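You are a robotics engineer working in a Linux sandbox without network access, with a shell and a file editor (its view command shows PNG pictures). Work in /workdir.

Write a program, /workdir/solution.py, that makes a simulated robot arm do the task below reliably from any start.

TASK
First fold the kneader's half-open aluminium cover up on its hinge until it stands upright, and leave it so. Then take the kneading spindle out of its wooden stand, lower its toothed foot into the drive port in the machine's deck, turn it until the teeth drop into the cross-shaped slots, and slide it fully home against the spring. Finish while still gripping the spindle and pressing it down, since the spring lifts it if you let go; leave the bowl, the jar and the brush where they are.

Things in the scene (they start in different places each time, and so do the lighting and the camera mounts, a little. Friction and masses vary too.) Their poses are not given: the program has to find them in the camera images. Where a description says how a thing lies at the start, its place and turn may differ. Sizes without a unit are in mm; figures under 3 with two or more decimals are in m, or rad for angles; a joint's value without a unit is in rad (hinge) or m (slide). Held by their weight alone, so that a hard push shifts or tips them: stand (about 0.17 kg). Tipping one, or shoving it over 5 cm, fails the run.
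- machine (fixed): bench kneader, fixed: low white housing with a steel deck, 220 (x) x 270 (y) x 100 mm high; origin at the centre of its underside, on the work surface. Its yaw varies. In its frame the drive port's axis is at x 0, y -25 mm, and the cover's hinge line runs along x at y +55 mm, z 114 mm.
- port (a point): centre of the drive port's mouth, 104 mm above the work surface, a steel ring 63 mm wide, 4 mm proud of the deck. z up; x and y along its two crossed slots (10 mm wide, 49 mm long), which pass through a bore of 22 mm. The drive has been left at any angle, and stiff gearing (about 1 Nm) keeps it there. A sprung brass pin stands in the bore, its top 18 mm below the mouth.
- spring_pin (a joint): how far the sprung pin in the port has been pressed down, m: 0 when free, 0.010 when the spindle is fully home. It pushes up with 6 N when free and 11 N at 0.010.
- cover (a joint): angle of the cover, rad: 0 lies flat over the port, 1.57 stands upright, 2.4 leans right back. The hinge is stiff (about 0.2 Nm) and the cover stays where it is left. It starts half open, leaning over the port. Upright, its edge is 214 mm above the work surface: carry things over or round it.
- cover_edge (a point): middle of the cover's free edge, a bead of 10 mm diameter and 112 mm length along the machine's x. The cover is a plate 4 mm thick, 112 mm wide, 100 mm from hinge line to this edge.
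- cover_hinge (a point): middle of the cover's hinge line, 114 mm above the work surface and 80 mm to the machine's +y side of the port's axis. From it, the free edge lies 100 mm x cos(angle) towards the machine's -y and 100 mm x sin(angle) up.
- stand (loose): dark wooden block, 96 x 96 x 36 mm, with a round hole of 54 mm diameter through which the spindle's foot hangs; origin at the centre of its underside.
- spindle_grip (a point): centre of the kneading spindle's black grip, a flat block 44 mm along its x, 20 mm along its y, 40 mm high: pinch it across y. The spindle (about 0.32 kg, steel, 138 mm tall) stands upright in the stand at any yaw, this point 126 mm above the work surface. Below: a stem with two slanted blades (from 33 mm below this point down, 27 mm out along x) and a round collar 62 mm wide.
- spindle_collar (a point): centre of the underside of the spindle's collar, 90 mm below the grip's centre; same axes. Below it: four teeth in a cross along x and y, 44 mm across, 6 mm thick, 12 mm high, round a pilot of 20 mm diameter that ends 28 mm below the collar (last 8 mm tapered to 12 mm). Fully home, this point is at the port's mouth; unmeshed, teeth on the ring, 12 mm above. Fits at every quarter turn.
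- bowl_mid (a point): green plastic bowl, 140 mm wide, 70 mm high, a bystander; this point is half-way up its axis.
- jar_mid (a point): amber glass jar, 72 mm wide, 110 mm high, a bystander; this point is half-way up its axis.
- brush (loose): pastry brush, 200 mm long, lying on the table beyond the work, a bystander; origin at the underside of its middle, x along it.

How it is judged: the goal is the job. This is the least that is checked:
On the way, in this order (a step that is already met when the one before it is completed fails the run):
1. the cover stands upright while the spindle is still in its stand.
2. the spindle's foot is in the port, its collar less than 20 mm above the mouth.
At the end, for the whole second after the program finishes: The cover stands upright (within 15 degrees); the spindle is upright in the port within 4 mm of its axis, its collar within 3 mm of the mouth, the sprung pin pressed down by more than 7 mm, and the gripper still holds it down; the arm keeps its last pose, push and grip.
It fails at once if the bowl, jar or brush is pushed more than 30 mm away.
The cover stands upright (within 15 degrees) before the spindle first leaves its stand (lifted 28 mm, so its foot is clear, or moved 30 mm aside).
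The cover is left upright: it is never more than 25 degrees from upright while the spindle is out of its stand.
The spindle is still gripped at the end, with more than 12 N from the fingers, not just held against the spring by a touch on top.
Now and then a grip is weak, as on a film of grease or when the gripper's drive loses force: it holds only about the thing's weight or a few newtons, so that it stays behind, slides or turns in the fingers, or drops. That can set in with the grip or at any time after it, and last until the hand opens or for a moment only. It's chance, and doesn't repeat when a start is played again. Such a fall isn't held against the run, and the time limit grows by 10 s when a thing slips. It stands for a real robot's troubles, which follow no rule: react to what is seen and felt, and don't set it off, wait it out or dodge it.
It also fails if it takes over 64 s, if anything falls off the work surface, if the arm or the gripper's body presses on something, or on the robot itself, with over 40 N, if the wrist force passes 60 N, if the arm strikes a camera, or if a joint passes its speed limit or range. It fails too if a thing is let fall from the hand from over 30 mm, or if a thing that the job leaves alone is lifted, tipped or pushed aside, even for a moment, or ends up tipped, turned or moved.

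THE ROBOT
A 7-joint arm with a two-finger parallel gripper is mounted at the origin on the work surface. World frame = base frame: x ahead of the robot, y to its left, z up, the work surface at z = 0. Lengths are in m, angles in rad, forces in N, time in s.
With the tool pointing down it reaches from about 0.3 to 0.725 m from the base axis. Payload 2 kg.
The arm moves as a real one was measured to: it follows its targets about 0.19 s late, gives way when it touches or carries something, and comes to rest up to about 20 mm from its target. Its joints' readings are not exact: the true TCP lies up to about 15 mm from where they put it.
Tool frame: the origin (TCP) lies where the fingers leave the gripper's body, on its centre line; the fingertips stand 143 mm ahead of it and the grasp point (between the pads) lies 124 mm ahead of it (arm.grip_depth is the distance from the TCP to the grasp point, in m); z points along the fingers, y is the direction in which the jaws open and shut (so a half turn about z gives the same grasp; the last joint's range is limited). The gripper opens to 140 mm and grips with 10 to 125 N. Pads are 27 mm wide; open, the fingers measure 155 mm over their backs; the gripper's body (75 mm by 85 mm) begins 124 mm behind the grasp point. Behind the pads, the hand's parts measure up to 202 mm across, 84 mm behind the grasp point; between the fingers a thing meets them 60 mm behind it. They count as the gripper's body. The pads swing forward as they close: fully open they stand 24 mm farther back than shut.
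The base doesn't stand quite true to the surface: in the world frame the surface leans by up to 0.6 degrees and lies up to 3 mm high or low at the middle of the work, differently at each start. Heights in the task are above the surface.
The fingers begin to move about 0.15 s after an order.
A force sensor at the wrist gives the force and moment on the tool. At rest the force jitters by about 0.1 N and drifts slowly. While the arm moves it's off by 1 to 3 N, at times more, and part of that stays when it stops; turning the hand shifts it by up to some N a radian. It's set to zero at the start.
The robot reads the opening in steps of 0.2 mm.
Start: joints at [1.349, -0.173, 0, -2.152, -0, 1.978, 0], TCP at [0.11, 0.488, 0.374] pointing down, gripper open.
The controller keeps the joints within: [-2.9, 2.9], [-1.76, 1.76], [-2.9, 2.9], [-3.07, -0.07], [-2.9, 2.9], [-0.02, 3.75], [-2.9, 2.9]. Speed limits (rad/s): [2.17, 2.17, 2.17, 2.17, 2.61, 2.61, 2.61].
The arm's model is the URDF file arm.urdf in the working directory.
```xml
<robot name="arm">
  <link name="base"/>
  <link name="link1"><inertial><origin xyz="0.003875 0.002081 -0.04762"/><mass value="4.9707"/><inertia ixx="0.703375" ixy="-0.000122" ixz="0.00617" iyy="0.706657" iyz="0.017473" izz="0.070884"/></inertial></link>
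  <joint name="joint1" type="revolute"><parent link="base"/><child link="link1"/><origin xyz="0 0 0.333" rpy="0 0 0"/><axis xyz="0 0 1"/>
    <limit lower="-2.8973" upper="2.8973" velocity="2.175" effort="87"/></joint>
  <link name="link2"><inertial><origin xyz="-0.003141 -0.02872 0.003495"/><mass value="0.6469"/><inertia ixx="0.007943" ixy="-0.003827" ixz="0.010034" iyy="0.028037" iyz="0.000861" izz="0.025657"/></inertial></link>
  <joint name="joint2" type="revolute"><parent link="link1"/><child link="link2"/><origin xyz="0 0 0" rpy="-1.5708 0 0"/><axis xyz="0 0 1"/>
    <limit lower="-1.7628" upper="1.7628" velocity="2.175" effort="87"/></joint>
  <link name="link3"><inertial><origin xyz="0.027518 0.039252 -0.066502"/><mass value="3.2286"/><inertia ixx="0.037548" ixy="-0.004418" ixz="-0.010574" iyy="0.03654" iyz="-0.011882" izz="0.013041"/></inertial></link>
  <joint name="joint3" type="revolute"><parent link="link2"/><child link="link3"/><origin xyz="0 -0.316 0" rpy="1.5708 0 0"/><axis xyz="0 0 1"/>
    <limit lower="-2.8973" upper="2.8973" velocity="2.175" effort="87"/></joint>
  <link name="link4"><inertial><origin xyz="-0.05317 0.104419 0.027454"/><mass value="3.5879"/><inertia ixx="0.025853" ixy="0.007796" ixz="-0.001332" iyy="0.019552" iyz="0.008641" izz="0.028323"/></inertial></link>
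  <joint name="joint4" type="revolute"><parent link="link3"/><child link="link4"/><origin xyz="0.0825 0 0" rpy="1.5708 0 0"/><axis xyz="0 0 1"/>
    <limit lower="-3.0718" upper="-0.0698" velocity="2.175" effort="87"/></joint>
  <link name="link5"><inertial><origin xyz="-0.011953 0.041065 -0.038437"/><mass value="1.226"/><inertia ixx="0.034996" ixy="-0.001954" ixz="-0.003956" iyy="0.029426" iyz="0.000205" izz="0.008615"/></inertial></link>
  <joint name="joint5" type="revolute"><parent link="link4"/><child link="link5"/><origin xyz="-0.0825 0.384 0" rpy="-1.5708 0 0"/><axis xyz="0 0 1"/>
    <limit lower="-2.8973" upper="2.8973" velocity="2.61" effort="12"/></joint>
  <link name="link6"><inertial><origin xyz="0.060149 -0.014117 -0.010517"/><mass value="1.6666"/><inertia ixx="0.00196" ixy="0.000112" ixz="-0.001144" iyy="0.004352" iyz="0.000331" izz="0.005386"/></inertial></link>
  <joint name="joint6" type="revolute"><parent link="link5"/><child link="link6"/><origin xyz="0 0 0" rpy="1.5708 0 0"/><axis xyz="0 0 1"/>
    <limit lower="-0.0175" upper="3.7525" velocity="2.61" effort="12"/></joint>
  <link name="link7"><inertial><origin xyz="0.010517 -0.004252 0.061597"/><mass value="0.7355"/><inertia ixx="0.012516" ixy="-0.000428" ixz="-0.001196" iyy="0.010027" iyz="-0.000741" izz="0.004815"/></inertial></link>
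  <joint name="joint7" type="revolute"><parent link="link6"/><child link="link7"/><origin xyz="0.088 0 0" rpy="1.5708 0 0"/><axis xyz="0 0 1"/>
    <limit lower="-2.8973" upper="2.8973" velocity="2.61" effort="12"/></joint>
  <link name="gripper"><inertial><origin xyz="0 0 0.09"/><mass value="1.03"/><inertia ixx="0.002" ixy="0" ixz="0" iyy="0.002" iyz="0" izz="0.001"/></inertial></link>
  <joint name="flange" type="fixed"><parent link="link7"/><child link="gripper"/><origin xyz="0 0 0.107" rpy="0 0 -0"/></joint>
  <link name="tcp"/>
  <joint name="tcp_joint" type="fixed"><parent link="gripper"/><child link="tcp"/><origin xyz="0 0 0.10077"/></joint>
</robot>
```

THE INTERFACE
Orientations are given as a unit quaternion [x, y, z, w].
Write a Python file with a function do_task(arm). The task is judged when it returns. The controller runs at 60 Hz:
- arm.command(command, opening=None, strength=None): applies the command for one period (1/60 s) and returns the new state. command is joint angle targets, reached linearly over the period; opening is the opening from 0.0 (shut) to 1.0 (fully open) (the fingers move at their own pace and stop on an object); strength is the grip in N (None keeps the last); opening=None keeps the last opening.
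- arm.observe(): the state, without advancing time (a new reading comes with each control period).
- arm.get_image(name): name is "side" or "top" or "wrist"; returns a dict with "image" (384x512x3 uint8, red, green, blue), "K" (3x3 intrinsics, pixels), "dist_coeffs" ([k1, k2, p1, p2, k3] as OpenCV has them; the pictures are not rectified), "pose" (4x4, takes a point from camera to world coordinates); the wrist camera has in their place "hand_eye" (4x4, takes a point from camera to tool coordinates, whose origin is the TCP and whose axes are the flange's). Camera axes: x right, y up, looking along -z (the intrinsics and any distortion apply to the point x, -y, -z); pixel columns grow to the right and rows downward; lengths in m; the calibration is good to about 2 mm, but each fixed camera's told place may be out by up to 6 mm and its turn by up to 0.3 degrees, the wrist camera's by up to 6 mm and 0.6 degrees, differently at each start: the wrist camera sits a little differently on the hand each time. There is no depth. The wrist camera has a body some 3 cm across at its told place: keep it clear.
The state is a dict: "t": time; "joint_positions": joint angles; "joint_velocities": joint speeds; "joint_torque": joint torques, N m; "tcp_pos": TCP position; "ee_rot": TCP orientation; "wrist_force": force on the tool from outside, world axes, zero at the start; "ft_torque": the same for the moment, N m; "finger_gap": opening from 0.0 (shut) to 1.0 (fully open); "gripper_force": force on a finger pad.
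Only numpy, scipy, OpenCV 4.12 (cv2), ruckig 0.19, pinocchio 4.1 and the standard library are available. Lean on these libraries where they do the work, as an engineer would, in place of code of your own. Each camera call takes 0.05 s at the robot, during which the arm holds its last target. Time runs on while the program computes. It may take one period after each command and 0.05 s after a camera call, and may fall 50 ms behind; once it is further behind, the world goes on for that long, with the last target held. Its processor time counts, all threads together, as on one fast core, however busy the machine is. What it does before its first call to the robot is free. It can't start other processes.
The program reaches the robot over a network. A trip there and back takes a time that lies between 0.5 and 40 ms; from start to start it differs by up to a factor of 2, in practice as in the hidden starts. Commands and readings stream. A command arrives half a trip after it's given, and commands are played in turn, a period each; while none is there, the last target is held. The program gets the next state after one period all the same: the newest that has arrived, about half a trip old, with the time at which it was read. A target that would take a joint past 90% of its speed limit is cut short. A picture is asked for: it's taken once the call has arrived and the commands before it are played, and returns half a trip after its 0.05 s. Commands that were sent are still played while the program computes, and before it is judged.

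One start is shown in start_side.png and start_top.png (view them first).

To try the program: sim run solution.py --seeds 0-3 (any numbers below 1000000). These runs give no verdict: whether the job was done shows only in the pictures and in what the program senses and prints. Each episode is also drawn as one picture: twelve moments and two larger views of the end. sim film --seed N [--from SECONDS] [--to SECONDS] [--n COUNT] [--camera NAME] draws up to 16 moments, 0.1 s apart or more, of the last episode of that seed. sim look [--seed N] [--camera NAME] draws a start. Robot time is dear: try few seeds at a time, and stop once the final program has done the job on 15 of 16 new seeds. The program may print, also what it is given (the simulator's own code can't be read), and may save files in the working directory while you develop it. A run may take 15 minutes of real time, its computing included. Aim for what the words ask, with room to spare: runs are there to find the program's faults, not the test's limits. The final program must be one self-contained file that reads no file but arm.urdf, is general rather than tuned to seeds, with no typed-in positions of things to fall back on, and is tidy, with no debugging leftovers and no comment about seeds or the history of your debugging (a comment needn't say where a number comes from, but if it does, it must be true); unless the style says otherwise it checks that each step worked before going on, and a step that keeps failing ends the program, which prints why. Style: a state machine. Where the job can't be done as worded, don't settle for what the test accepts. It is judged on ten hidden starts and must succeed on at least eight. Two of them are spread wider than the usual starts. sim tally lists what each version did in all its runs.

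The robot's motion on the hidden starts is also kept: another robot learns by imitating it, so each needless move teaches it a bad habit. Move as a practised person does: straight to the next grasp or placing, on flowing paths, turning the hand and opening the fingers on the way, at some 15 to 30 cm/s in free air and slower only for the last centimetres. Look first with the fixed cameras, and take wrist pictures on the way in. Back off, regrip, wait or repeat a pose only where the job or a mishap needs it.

View /workdir/start_side.png

View /workdir/start_top.png

```bash
cd /workdir; ls -la; sim --help; sim run --help; sim look --help; sim film --help; nproc; python -V
```

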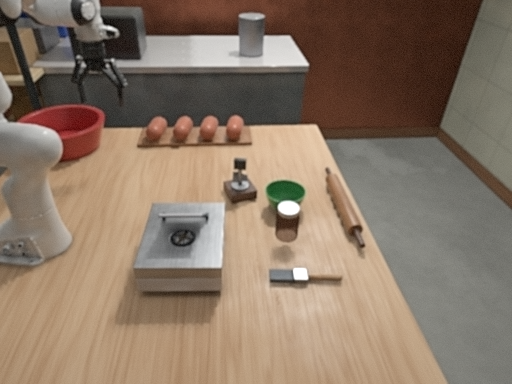

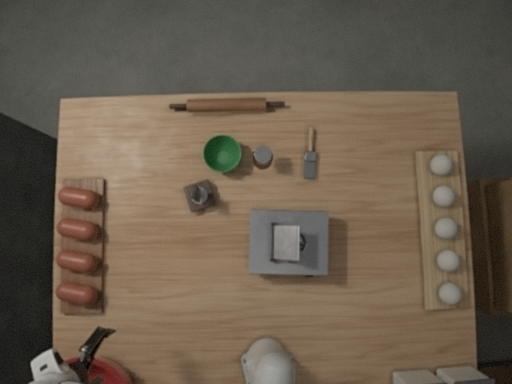

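```text
total 516
drwxr-xr-x  3 agent agent   4096 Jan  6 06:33 .
drwxr-xr-x 23 root  root    4096 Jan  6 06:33 ..
-rw-r--r--  1 agent agent   3564 Jan  1  1970 arm.urdf
drwxr-xr-x  2 agent agent   4096 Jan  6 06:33 pics
-rw-r--r--  1 agent agent 268210 Jan  1  1970 start_side.png
-rw-r--r--  1 agent agent 239224 Jan  1  1970 start_top.png
usage: sim [-h] {run,look,film,tally} ...

positional arguments:
  {run,look,film,tally}

options:
  -h, --help            show this help message and exit
usage: sim run [-h] [--seeds SEEDS] [--film] program

positional arguments:
  program

options:
  -h, --help     show this help message and exit
  --seeds SEEDS
  --film
usage: sim look [-h] [--seed SEED] [--camera CAMERA]

options:
  -h, --help       show this help message and exit
  --seed SEED
  --camera CAMERA
usage: sim film [-h] [--seed SEED] [--from START] [--to STOP] [--n N]
                [--camera CAMERA]

options:
  -h, --help       show this help message and exit
  --seed SEED
  --from START
  --to STOP
  --n N
  --camera CAMERA
4
Python 3.13.15
```

```bash
cd /workdir; sim look --seed 1; sim look --seed 2 --camera wrist; sim look --seed 3 --camera top; ls -la pics; sim tally; python -c "import matplotlib; print(1)"; python -c "import cv2,pinocchio,ruckig,scipy;print(scipy.__version__)"; pip list 2>/dev/null
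```

```text
picture: /workdir/pics/look_1.png
picture: /workdir/pics/look_2.png
picture: /workdir/pics/look_3.png
total 768
drwxr-xr-x 2 agent agent   4096 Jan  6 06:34 .
drwxr-xr-x 3 agent agent   4096 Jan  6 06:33 ..
-rw-r--r-- 1 agent agent 276359 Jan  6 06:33 look_1.png
-rw-r--r-- 1 agent agent 251104 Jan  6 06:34 look_2.png
-rw-r--r-- 1 agent agent 245155 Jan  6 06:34 look_3.png
no runs yet
1.16.1
Traceback (most recent call last):
  File "<string>", line 1, in <module>
    import matplotlib; print(1)
    ^^^^^^^^^^^^^^^^^
ModuleNotFoundError: No module named 'matplotlib'
```

View /workdir/pics/look_1.png

View /workdir/pics/look_2.png

View /workdir/pics/look_3.png

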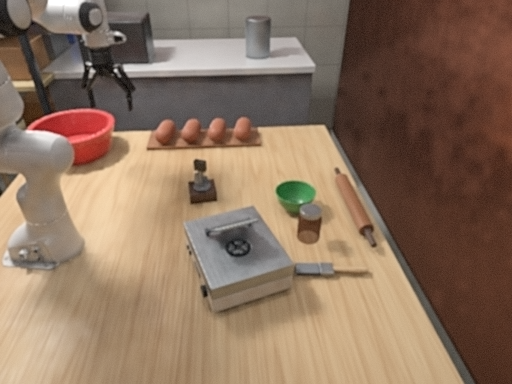

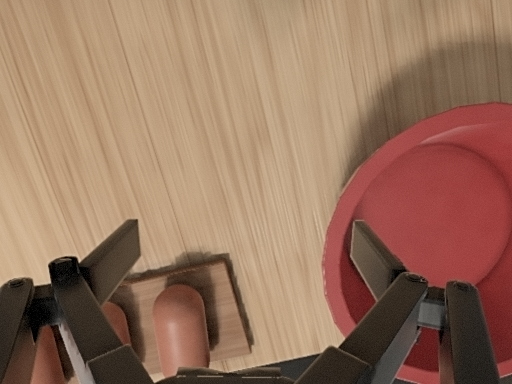

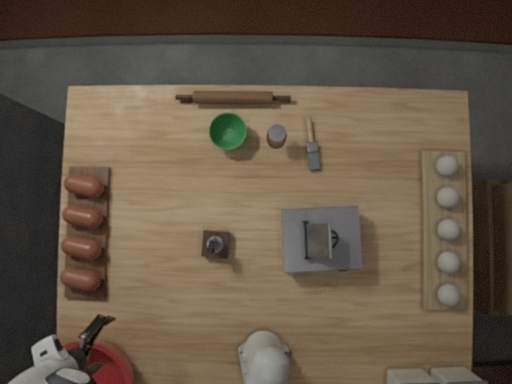

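```bash
cd /workdir; mkdir -p data dev; cat > dev/cap.py <<'E'
import pickle, time, os, numpy as np
def do_task(arm):
    s=arm.observe()
    d={n:arm.get_image(n) for n in ("top","side","wrist")}
    d["state"]=s
    k=len(os.listdir("/workdir/data"))
    import hashlib
    h=hashlib.md5(d["top"]["pose"].tobytes()).hexdigest()[:6]
    pickle.dump(d,open(f"/workdir/data/cap_{h}.pkl","wb"))
    np.set_printoptions(precision=4,suppress=True,linewidth=160)
    print(h, arm.grip_depth, [a for a in dir(arm) if not a.startswith('_')])
    print(s)
    for n in ("top","side","wrist"):
        print(n,{k:v for k,v in d[n].items() if k!="image"})
E
time sim run dev/cap.py --seeds 0-1; ls data pics
```

```text
seed 0: ran (1.52 s)
  peaks (forces smoothed over 0.04 s; joint_speed as a share of its limit): {'wrist_N': 0.04, 'joint_speed': 0.0}
  printed:
    a959ca 0.1243 ['Unreachable', 'command', 'get_image', 'grip_depth', 'observe']
    {'t': 0.0, 'joint_positions': array([ 1.349 , -0.1718,  0.    , -2.1538, -0.    ,  1.9784,  0.    ]), 'joint_velocities': array([-0.0009, -0.0002, -0.0005,  0.0001,  0.0004,  0.0013,  0.0001]), 'joint_torque': array([ -0.0403, -26.3459,  -0.236 ,  24.2245,   0.6419,   2.6306,  -0.0273]), 'tcp_pos': array([0.1099, 0.4873, 0.3725]), 'ee_rot': array([ 0.781 ,  0.6245, -0.0014,  0.0011]), 'wrist_force': array([0., 0., 0.]), 'ft_torque': array([-0.0026, -0.0017, -0.0039]), 'gripper_force': 0.0, 'finger_gap': 0.9996857142857142}
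    top {'K': array([[344.1375,   0.    , 259.4475],
           [  0.    , 344.1375, 192.2987],
           [  0.    ,   0.    ,   1.    ]]), 'dist_coeffs': array([-0.0786,  0.    ,  0.    ,  0.    ,  0.    ]), 'pose': array([[ 0.0111,  0.9943, -0.1058,  0.4695],
           [-0.9999,  0.0104, -0.0071,  0.0147],
           [-0.0059,  0.1059,  0.9944,  1.2848],
           [ 0.    ,  0.    ,  0.    ,  1.    ]])}
    side {'K': array([[385.3594,   0.    , 248.6583],
           [  0.    , 385.3594, 194.1608],
           [  0.    ,   0.    ,   1.    ]]), 'dist_coeffs': array([0.0263, 0.    , 0.    , 0.    , 0.    ]), 'pose': array([[ 0.9941,  0.0729, -0.0798,  0.5006],
           [-0.1073,  0.5762, -0.8102, -0.9154],
           [-0.013 ,  0.814 ,  0.5807,  0.8057],
           [ 0.    ,  0.    ,  0.    ,  1.    ]])}
    wrist {'K': array([[327.9992,   0.    , 258.1974],
           [  0.    , 327.9992, 184.4825],
           [  0.    ,   0.    ,   1.    ]]), 'dist_coeffs': array([-0.0305,  0.    ,  0.    ,  0.    ,  0.    ]), 'hand_eye': array([[-0.0003, -0.9686, -0.2486, -0.085 ],
           [-1.    ,  0.0002,  0.0004, -0.0113],
           [-0.0004,  0.2486, -0.9686, -0.0821],
           [ 0.    ,  0.    ,  0.    ,  1.    ]])}
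seed 1: ran (1.56 s)
  peaks (forces smoothed over 0.04 s; joint_speed as a share of its limit): {'wrist_N': 0.03, 'joint_speed': 0.0}
  printed:
    5059ec 0.1243 ['Unreachable', 'command', 'get_image', 'grip_depth', 'observe']
    {'t': 0.0, 'joint_positions': array([ 1.349 , -0.1717,  0.    , -2.1538,  0.    ,  1.9784, -0.    ]), 'joint_velocities': array([-0.0008,  0.0001,  0.0009,  0.0007,  0.0004,  0.0007,  0.0003]), 'joint_torque': array([ -0.22  , -26.1187,  -0.4395,  24.276 ,   0.6436,   2.6521,  -0.0267]), 'tcp_pos': array([0.1099, 0.4873, 0.3725]), 'ee_rot': array([ 0.781 ,  0.6245, -0.0014,  0.0011]), 'wrist_force': array([0., 0., 0.]), 'ft_torque': array([ 0.0038, -0.0088,  0.0026]), 'gripper_force': 0.0, 'finger_gap': 0.9996857142857142}
    top {'K': array([[344.1375,   0.    , 259.4475],
           [  0.    , 344.1375, 192.2987],
           [  0.    ,   0.    ,   1.    ]]), 'dist_coeffs': array([-0.0786,  0.    ,  0.    ,  0.    ,  0.    ]), 'pose': array([[ 0.0145,  0.9947, -0.1014,  0.4791],
           [-0.9996,  0.0171,  0.0245,  0.0433],
           [ 0.0261,  0.101 ,  0.9945,  1.2649],
           [ 0.    ,  0.    ,  0.    ,  1.    ]])}
    side {'K': array([[385.3594,   0.    , 248.6583],
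           [  0.    , 385.3594, 194.1608],
           [  0.    ,   0.    ,   1.    ]]), 'dist_coeffs': array([0.0263, 0.    , 0.    , 0.    , 0.    ]), 'pose': array([[ 0.9975,  0.052 , -0.0482,  0.5236],
           [-0.0694,  0.573 , -0.8166, -0.913 ],
           [-0.0148,  0.8179,  0.5751,  0.8051],
           [ 0.    ,  0.    ,  0.    ,  1.    ]])}
    wrist {'K': array([[327.9992,   0.    , 258.1974],
           [  0.    , 327.9992, 184.4825],
           [  0.    ,   0.    ,   1.    ]]), 'dist_coeffs': array([-0.0305,  0.    ,  0.    ,  0.    ,  0.    ]), 'hand_eye': array([[-0.0003, -0.9686, -0.2486, -0.085 ],
           [-1.    ,  0.0002,  0.0004, -0.0114],
           [-0.0004,  0.2486, -0.9686, -0.0821],
           [ 0.    ,  0.    ,  0.    ,  1.    ]])}
2 run
data:
cap_5059ec.pkl
cap_a959ca.pkl

pics:
look_1.png
look_2.png
look_3.png

real	0m15.283s
user	0m0.039s
sys	0m0.013s
```

```bash
cd /workdir; cat > dev/cap.py <<'E'
import pickle, time, os, numpy as np
def do_task(arm):
    s=arm.observe()
    d={n:arm.get_image(n) for n in ("top","side","wrist")}
    d["state"]=s
    import hashlib
    h=hashlib.md5(d["top"]["pose"].tobytes()).hexdigest()[:6]
    pickle.dump(d,open(f"/workdir/data/cap_{h}.pkl","wb"))
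    print(h)
E
sim run dev/cap.py --seeds 2-15 > /tmp/o; python - <<'E'
import re,os,pickle,cv2,numpy as np
t=open('/tmp/o').read()
os.rename('data/cap_a959ca.pkl','data/s0.pkl');os.rename('data/cap_5059ec.pkl','data/s1.pkl')
for s,h in re.findall(r'seed (\d+):.*?printed:\s+(\w+)',t,re.S): os.rename(f'data/cap_{h}.pkl',f'data/s{s}.pkl')
for n,(y0,y1,x0,x1) in dict(top=(90,330,130,400),side=(120,360,90,390)).items():
    ims=[pickle.load(open(f'data/s{s}.pkl','rb'))[n]['image'][y0:y1,x0:x1,::-1] for s in range(16)]
    g=np.vstack([np.hstack(ims[i*4:i*4+4]) for i in range(4)])
    cv2.imwrite(f'pics/all_{n}.png',cv2.resize(g,None,fx=1.5,fy=1.5,interpolation=cv2.INTER_CUBIC))
E
```

View /workdir/pics/all_top.png

View /workdir/pics/all_side.png

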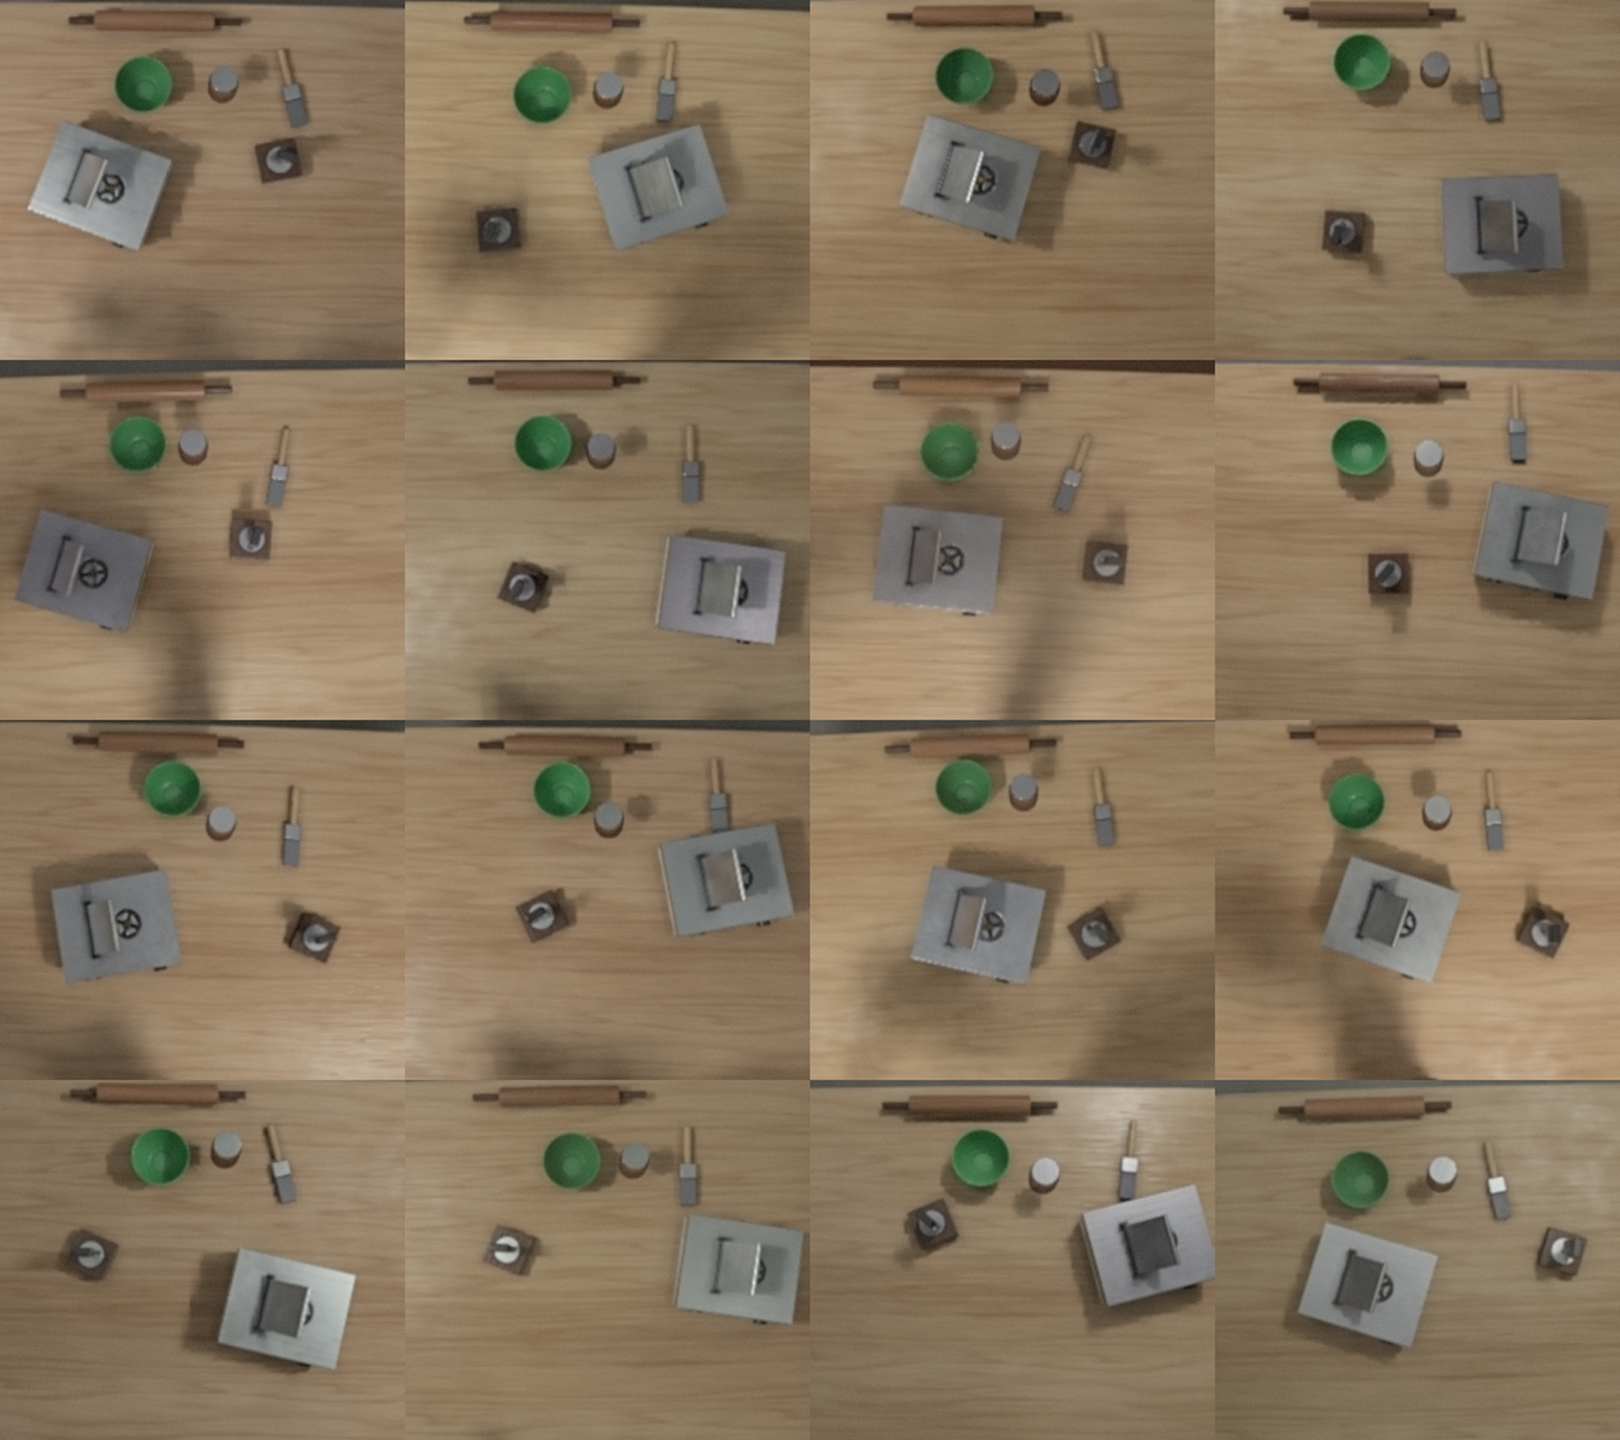

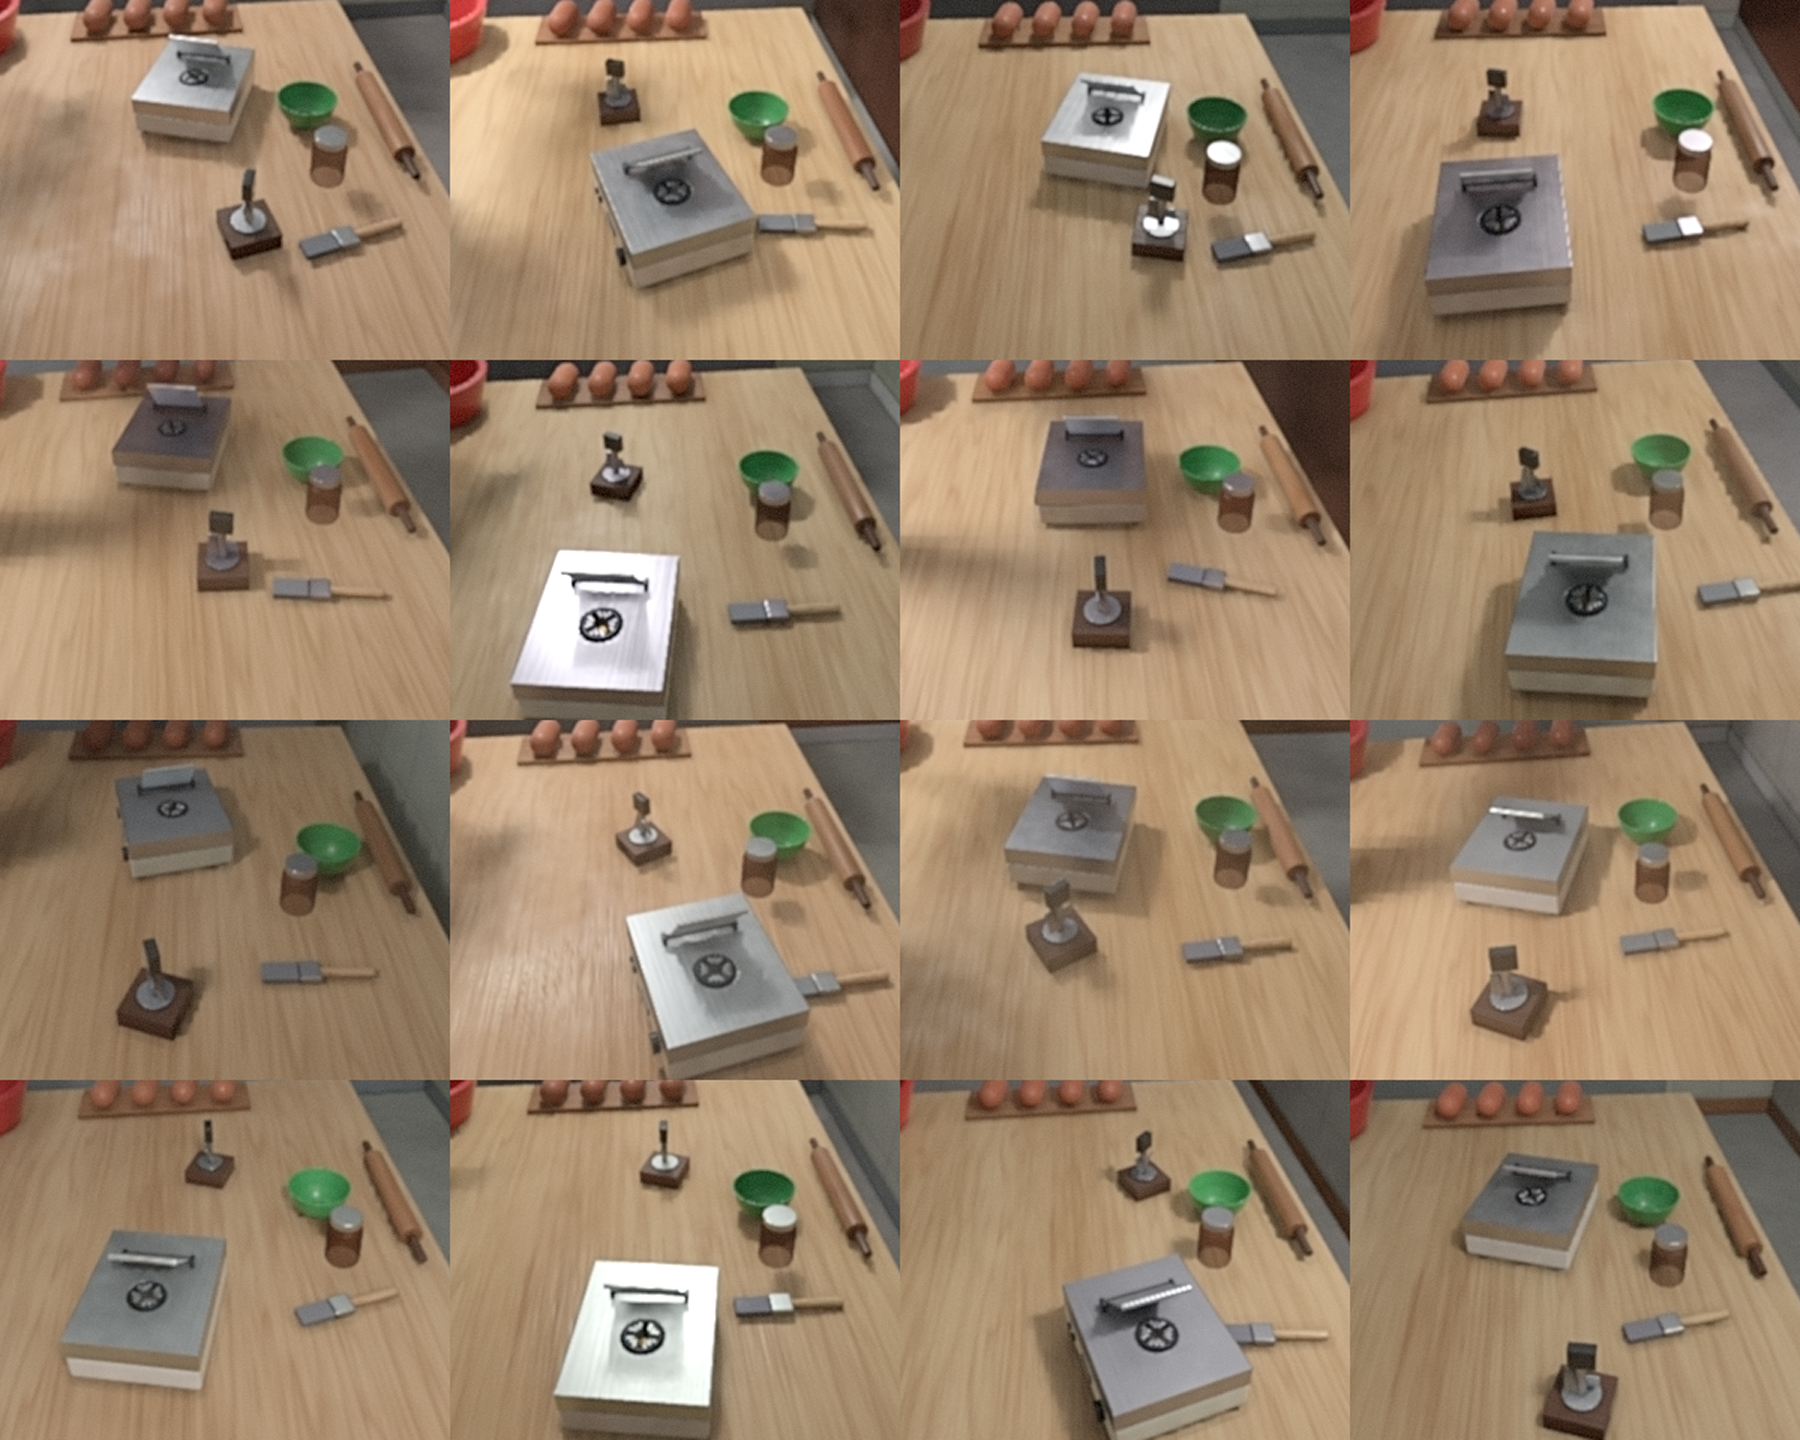

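```bash
cd /workdir; cat > dev/coarse.py <<'E'
import pickle,cv2,numpy as np,time
def project(cam,T,P):
    p=(P-T[:3,3])@T[:3,:3]
    z=-p[...,2]; x=p[...,0]/z; y=-p[...,1]/z
    r2=x*x+y*y; k=cam['dist_coeffs']; f=1+k[0]*r2+k[1]*r2*r2
    K=cam['K']
    return np.stack([K[0,0]*x*f+K[0,2],K[1,1]*y*f+K[1,2]],-1)
X0,Y0,RES=0.15,-0.6,0.003
def plan(cam,z):
    xs=X0+RES*np.arange(240); ys=Y0+RES*np.arange(400)
    G=np.stack([*np.meshgrid(xs,ys),np.full((400,240),z)],-1)
    uv=project(cam,cam['pose'],G).astype(np.float32)
    return cv2.remap(cam['image'],uv[...,0],uv[...,1],cv2.INTER_LINEAR)
def rect(w,h,a,n):
    g=(np.arange(n)-n//2)*RES; x,y=np.meshgrid(g,g)
    u=x*np.cos(a)+y*np.sin(a); v=-x*np.sin(a)+y*np.cos(a)
    return np.clip(np.minimum(w/2-abs(u),h/2-abs(v))/RES+.5,0,1).astype(np.float32)
def find(d):
    im=plan(d['top'],0.1).astype(np.float32)
    sat=(im[...,0]-im[...,2])/(im[...,0]+im[...,2]+1)
    ref=np.median(sat)
    grey=np.clip(1.5-2*sat/ref,0,1)*(im[...,1]<1.2*im[...,0]+8)
    grey=grey.astype(np.float32)
    best=(-9,)
    for a in np.radians(np.arange(-90,90,4)):
        k=rect(.22,.27,a,131); o=rect(.25,.30,a,131)-k
        s=cv2.filter2D(grey,-1,k/k.sum()-o/o.sum())
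        _,m,_,l=cv2.minMaxLoc(s)
        if m>best[0]: best=(m,X0+RES*l[0],Y0+RES*l[1],a)
    im=plan(d['top'],0.036).astype(np.float32)
    v=np.log(im[...,0]+5)
    b2=(-9,)
    for a in np.radians(np.arange(0,90,10)):
        k=rect(.096,.096,a,55); o=rect(.116,.116,a,55)-k; k=k-rect(.066,.066,a,55)
        s=cv2.filter2D(v,-1,o/o.sum()-k/k.sum())
        s[:,200:]=0;s[:40]=0;s[-40:]=0;s[:,:20]=0
        _,m,_,l=cv2.minMaxLoc(s)
        if m>b2[0]: b2=(m,X0+RES*l[0],Y0+RES*l[1],a)
    return best,b2,ref
if __name__=="__main__":
    np.set_printoptions(precision=3,suppress=True)
    tiles=[]
    for s in range(16):
        d=pickle.load(open(f'data/s{s}.pkl','rb')); t=time.time()
        m,st,ref=find(d); print(s,np.array(m),np.array(st),round(ref,2),time.time()-t)
        row=[]
        for n in('top','side'):
            for P,h in (([m[1],m[2],.13],36),([st[1],st[2],.07],36)):
                u,v=project(d[n],d[n]['pose'],np.array(P))
                row.append(cv2.resize(cv2.getRectSubPix(d[n]['image'],(2*h,2*h),(round(u),round(v))),(216,216),interpolation=cv2.INTER_CUBIC)[...,::-1])
        tiles.append(np.hstack(row))
    cv2.imwrite('pics/z.png',np.vstack([np.hstack(tiles[i:i+2]) for i in range(0,16,2)]))
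E
python dev/coarse.py
```

View /workdir/pics/z.png

```text
0 [ 0.788  0.522  0.24  -0.314] [ 0.436  0.591 -0.18   0.175] 0.2 1.4007604122161865
1 [ 0.886  0.528 -0.12   0.314] [0.452 0.726 0.165 0.349] 0.2 1.3707780838012695
2 [ 0.872  0.537  0.129 -0.314] [ 0.456  0.615 -0.159  1.396] 0.22 1.3337416648864746
3 [ 0.869  0.414 -0.198  0.035] [0.364 0.387 0.177 0.   ] 0.2 1.2508745193481445
4 [ 0.9    0.489  0.276 -0.314] [ 0.279  0.555 -0.12   1.396] 0.2 1.3037705421447754
5 [ 0.844  0.411 -0.27  -0.175] [0.426 0.42  0.198 1.222] 0.18 1.4398505687713623
6 [ 0.874  0.507  0.162 -0.105] [ 0.33   0.507 -0.228  1.396] 0.2 1.2542786598205566
7 [ 0.884  0.546 -0.264 -0.175] [0.416 0.462 0.087 0.   ] 0.21 1.2522916793823242
8 [0.862 0.471 0.207 0.175] [ 0.332  0.453 -0.27   1.222] 0.2 1.2367053031921387
9 [ 0.761  0.606 -0.255  0.175] [0.332 0.516 0.174 0.524] 0.2 1.2913055419921875
10 [ 0.82   0.483  0.114 -0.244] [ 0.411  0.453 -0.156  0.524] 0.21 1.2237792015075684
11 [ 0.9    0.465  0.087 -0.314] [0.405 0.735 0.165 1.222] 0.22 1.2341232299804688
12 [ 0.831  0.414 -0.171 -0.244] [ 0.274  0.432 -0.168  1.222] 0.19 1.2088501453399658
13 [ 0.825  0.501 -0.288 -0.175] [ 0.188  0.504 -0.396  1.396] 0.2 1.239274263381958
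14 [ 0.764  0.585 -0.291  0.244] [ 0.318  0.603 -0.288  0.175] 0.19 1.1999988555908203
15 [ 0.844  0.495  0.123 -0.314] [0.325 0.516 0.147 1.222] 0.18 1.2137391567230225
```

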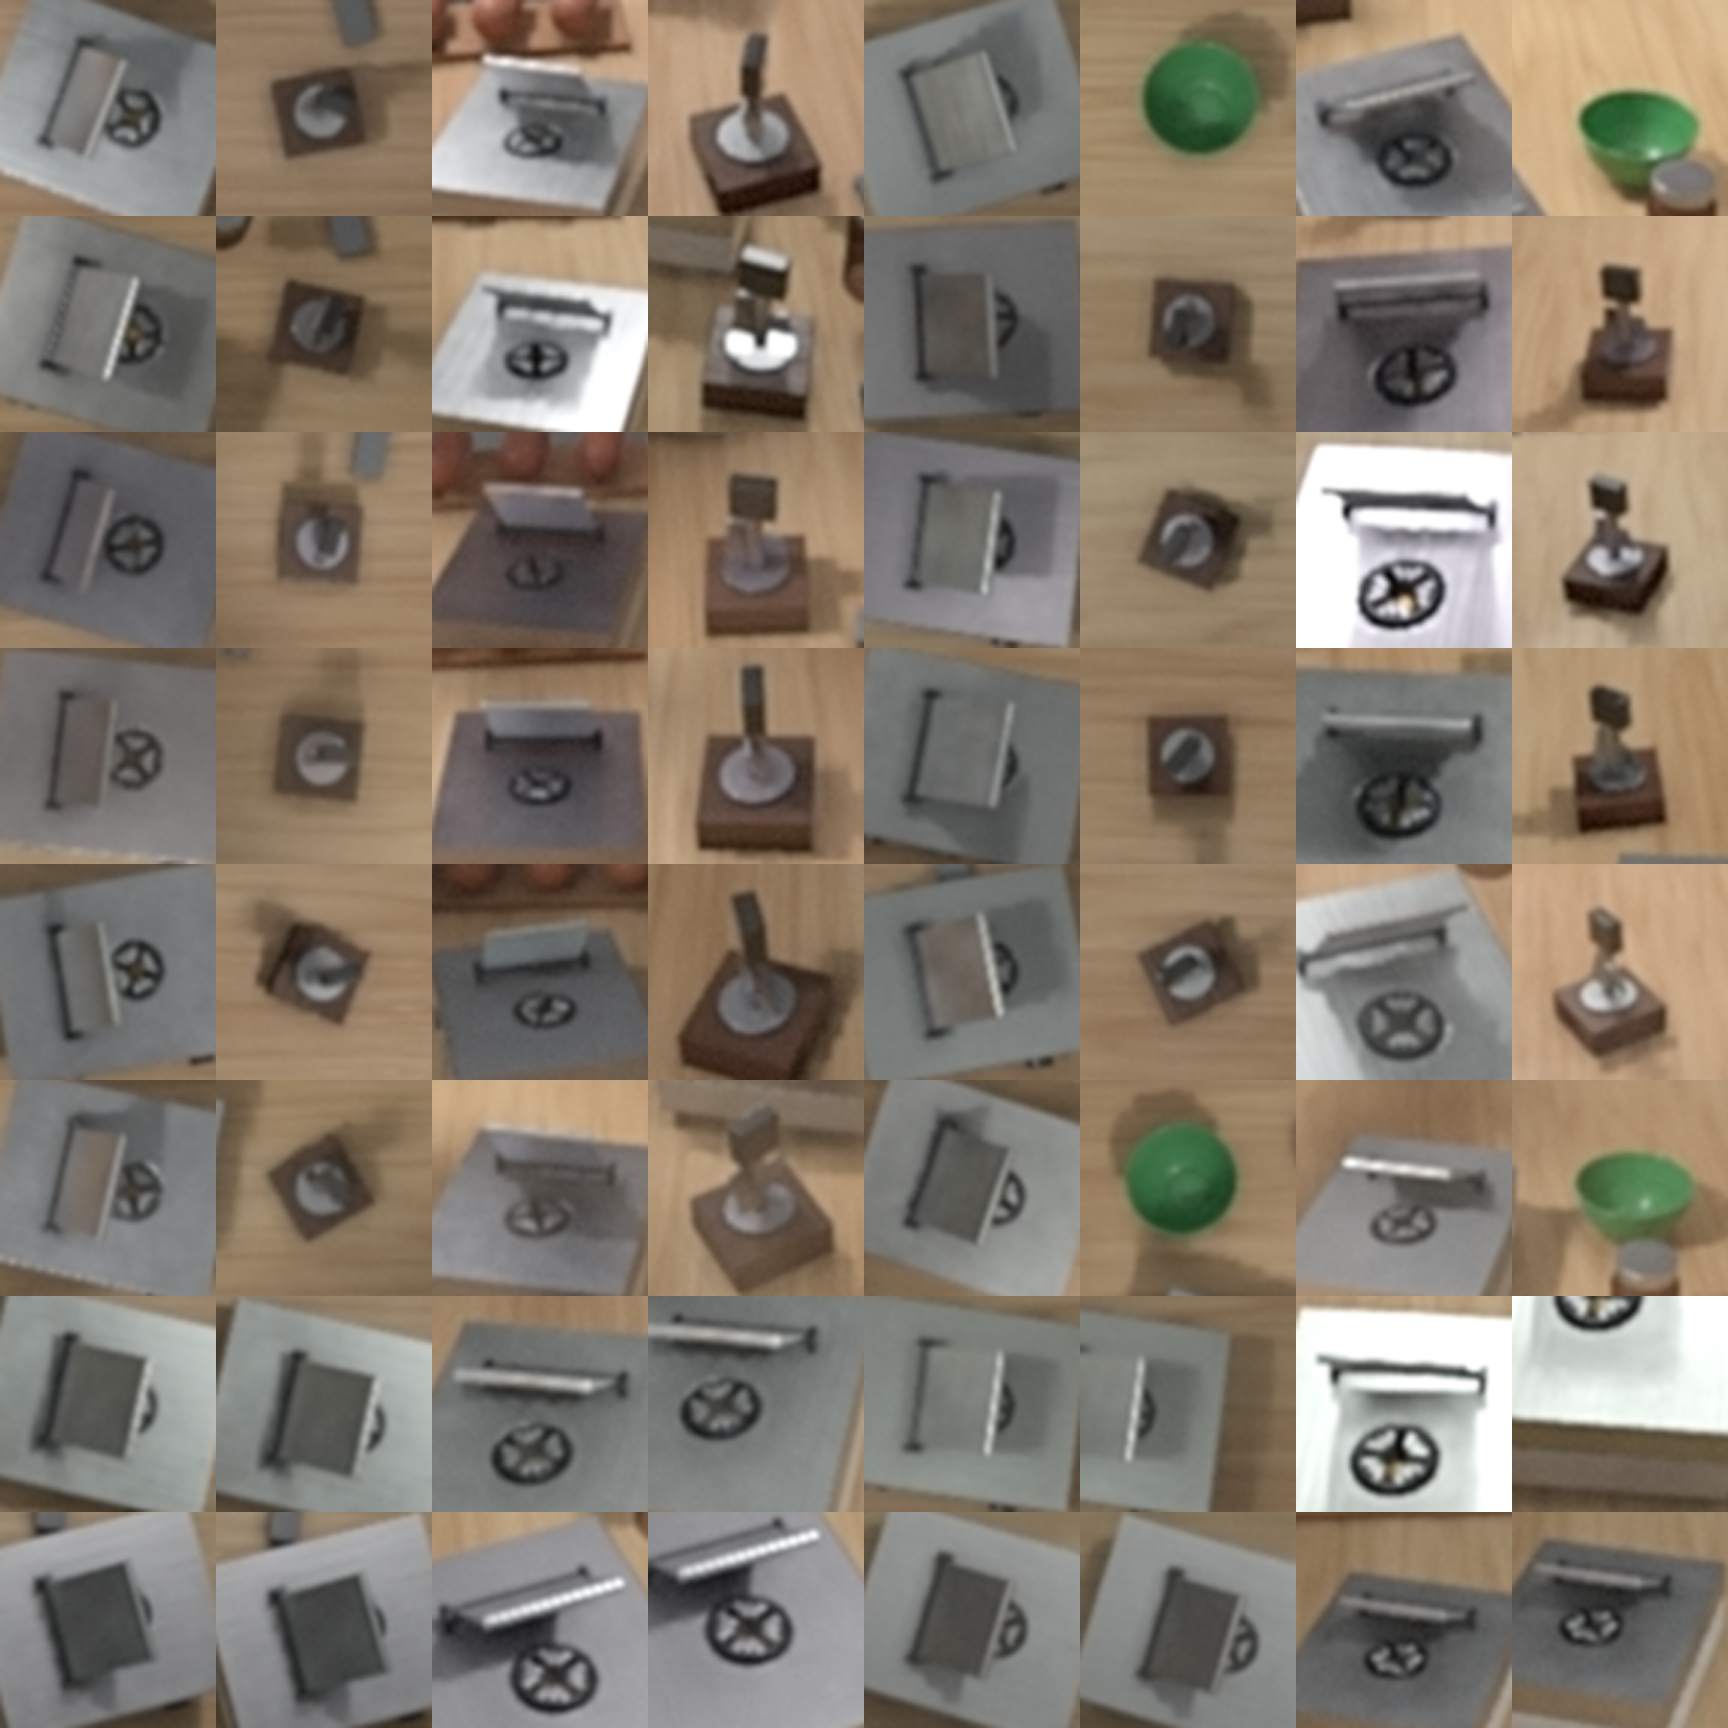

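```bash
cd /workdir; cat > dev/explore.py <<'E'
import pickle,cv2,numpy as np,time,hashlib,pinocchio as pin
from scipy.spatial.transform import Rotation as Rot
def project(cam,T,P):
    p=(P-T[:3,3])@T[:3,:3]
    z=-p[...,2]; x=p[...,0]/z; y=-p[...,1]/z
    r2=x*x+y*y; k=cam['dist_coeffs']; f=1+k[0]*r2+k[1]*r2*r2
    K=cam['K']
    return np.stack([K[0,0]*x*f+K[0,2],K[1,1]*y*f+K[1,2]],-1)
X0,Y0,RES=0.15,-0.6,0.004
def plan(cam,z):
    xs=X0+RES*np.arange(180); ys=Y0+RES*np.arange(300)
    G=np.stack([*np.meshgrid(xs,ys),np.full((300,180),z)],-1)
    uv=project(cam,cam['pose'],G).astype(np.float32)
    return cv2.remap(cam['image'],uv[...,0],uv[...,1],cv2.INTER_LINEAR)
def disc(r,n):
    g=(np.arange(n)-n//2)*RES; x,y=np.meshgrid(g,g)
    return np.clip((r-np.hypot(x,y))/RES+.5,0,1).astype(np.float32)
def find(d):
    im=plan(d['top'],0.1).astype(np.float32)
    sat=(im[...,0]-im[...,2])/(im[...,0]+im[...,2]+1)
    grey=((sat<.5*np.median(sat))&(im[...,1]<1.2*im[...,0]+8)).astype(np.uint8)
    cs,_=cv2.findContours(grey,cv2.RETR_EXTERNAL,cv2.CHAIN_APPROX_NONE)
    g=np.zeros_like(grey); cv2.drawContours(g,[max(cs,key=cv2.contourArea)],-1,1,-1)
    g=cv2.morphologyEx(g,cv2.MORPH_OPEN,(disc(.035,21)>.5).astype(np.uint8))
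    (cx,cy),(w,h),a=cv2.minAreaRect(cv2.findNonZero(g))
    if w>h: a+=90
    m=np.array([X0+RES*cx,Y0+RES*cy,np.radians((a+90)%180-90)])
    im=plan(d['top'],0.036).astype(np.float32)
    v=np.log(im.max(-1)+5)
    k=disc(.05,41)-disc(.034,41); o=disc(.08,41)-disc(.066,41)
    s=cv2.filter2D(v,-1,o/o.sum()-k/k.sum())
    red=(im[...,0]-im[...,1])/(im[...,0]+im[...,1]+1)
    s[cv2.filter2D(red,-1,k/k.sum())<0.04]=0
    s[:,150:]=0;s[:30]=0;s[-30:]=0;s[:,:15]=0
    s[cv2.dilate(g,np.ones((15,15)))>0]=0
    _,mm,_,l=cv2.minMaxLoc(s)
    return m,np.array([X0+RES*l[0],Y0+RES*l[1],mm])
model=pin.buildModelFromUrdf('/workdir/arm.urdf'); data=model.createData(); F=model.getFrameId('tcp')
Q0=np.array([1.349,-0.173,0,-2.152,0,1.978,0])
def ik(q,p,yaw):
    R=Rot.from_euler('z',yaw).as_matrix()@np.diag([1.,-1,-1]); p=p+[0,0,.1243]
    for i in range(3):
        J=pin.computeFrameJacobian(model,data,q,F,pin.LOCAL_WORLD_ALIGNED); pin.framesForwardKinematics(model,data,q); T=data.oMf[F]
        e=np.r_[p-T.translation,pin.log3(R@T.rotation.T)]
        idx=[0,1,3,4,5,6]
        q=q.copy(); q[idx]+=np.linalg.solve(J[:,idx],e)
    return q
def do_task(arm):
    d={n:arm.get_image(n) for n in ("top","side","wrist")}
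    m,st=find(d); print(m,st)
    log=[];pics=[]
    S=dict(q=Q0.copy(),x=np.array([.11,.488,.25,1.349]))
    def snap(tag):
        s0=arm.observe(); c=arm.get_image('wrist'); s1=arm.observe(); pics.append((tag,c,s0,s1,len(log)))
    def go(x,T,op=None,at=(),hold=.6,tag=''):
        x=np.array(x); n=int(T*60); x0=S['x']
        for i in range(n+int(hold*60)):
            u=min(1,(i+1)/n); u=u**3*(10-15*u+6*u*u); xx=x0+(x-x0)*u
            S['q']=ik(S['q'],xx[:3],xx[3]); s=arm.command(S['q'],op); log.append((S['q'],s,op))
            if i in [int(a*n) for a in at]: snap(tag+'mv')
        S['x']=x
        if hold: snap(tag)
    c,s=np.cos(m[2]),np.sin(m[2]); M=lambda x,y,z:[m[0]+c*x-s*y,m[1]+s*x+c*y,z]
    ya=m[2]+np.pi/2
    go([*M(0,.06,.30),ya],2.4,.0,at=(.5,.7,.85),tag='over')
    go([*M(0,-.05,.26),ya],.8,.0,at=(.5,),tag='front')
    go([*M(0,.02,.26),ya],1.,.0,tag='back')
    go([st[0],st[1]+.03,.30,ya],1.8,.5,at=(.6,.8),tag='stand')
    go([st[0],st[1],.20,ya],.8,.5,at=(.5,),tag='low')
    go([st[0],st[1],.20,ya-1.5],1.2,.3,at=(.5,),tag='turn')
    go([st[0]+.01,st[1],.21,ya-1.5],1.2,1.,tag='small')
    h=hashlib.md5(d["top"]["pose"].tobytes()).hexdigest()[:6]
    pickle.dump(dict(d=d,log=log,pics=pics,m=m,st=st),open(f'/workdir/data/ex_{h}.pkl','wb')); print(h)
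if __name__=="__main__":
    for s in range(16):
        d=pickle.load(open(f'data/s{s}.pkl','rb')); t=time.time(); print(s,*[x.round(3) for x in find(d)],time.time()-t)
E
python dev/explore.py && sim run dev/explore.py --seeds 0-1
```

```text
0 [ 0.522  0.241 -0.339] [ 0.59  -0.18   0.621] 0.3165879249572754
1 [ 0.526 -0.119  0.322] [0.422 0.252 0.637] 0.2001056671142578
2 [ 0.535  0.128 -0.291] [ 0.614 -0.156  0.635] 0.049498558044433594
3 [ 0.414 -0.198  0.051] [0.386 0.172 0.607] 0.0496826171875
4 [ 0.489  0.275 -0.298] [ 0.554 -0.12   0.446] 0.04678773880004883
5 [ 0.413 -0.268 -0.16 ] [0.418 0.196 0.715] 0.049033403396606445
6 [ 0.505  0.162 -0.083] [ 0.506 -0.228  0.496] 0.04779458045959473
7 [ 0.545 -0.263 -0.185] [0.462 0.088 0.617] 0.05209469795227051
8 [0.47  0.206 0.197] [ 0.454 -0.268  0.592] 0.054388999938964844
9 [ 0.608 -0.253  0.185] [0.518 0.172 0.508] 0.05640292167663574
10 [ 0.483  0.115 -0.245] [ 0.454 -0.156  0.593] 0.057596445083618164
11 [ 0.465  0.087 -0.331] [ 0.438 -0.276  0.665] 0.054544925689697266
12 [ 0.415 -0.171 -0.223] [0.534 0.288 0.486] 0.05191373825073242
13 [ 0.502 -0.284 -0.175] [0.558 0.26  0.344] 0.04705047607421875
14 [ 0.591 -0.29   0.255] [0.634 0.22  0.579] 0.0543513298034668
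15 [ 0.495  0.123 -0.322] [ 0.554 -0.336  0.419] 0.053609609603881836
seed 0: ran (16.12 s)
  peaks (forces smoothed over 0.04 s; joint_speed as a share of its limit): {'wrist_N': 2.9, 'joint_speed': 0.78}
  printed:
    [ 0.52225851  0.24073236 -0.33929258] [ 0.59       -0.18        0.62063402]
    a959ca
seed 1: ran (16.39 s, 0.12 s of it while the program computed)
  peaks (forces smoothed over 0.04 s; joint_speed as a share of its limit): {'wrist_N': 4.17, 'joint_speed': 0.79}
  printed:
    [ 0.52619998 -0.11860004  0.32175054] [0.422      0.252      0.63707697]
    5059ec
seed 0 drawn, picture: /workdir/pics/film_18_0.png
seed 1 drawn, picture: /workdir/pics/film_18_1.png
2 run
```

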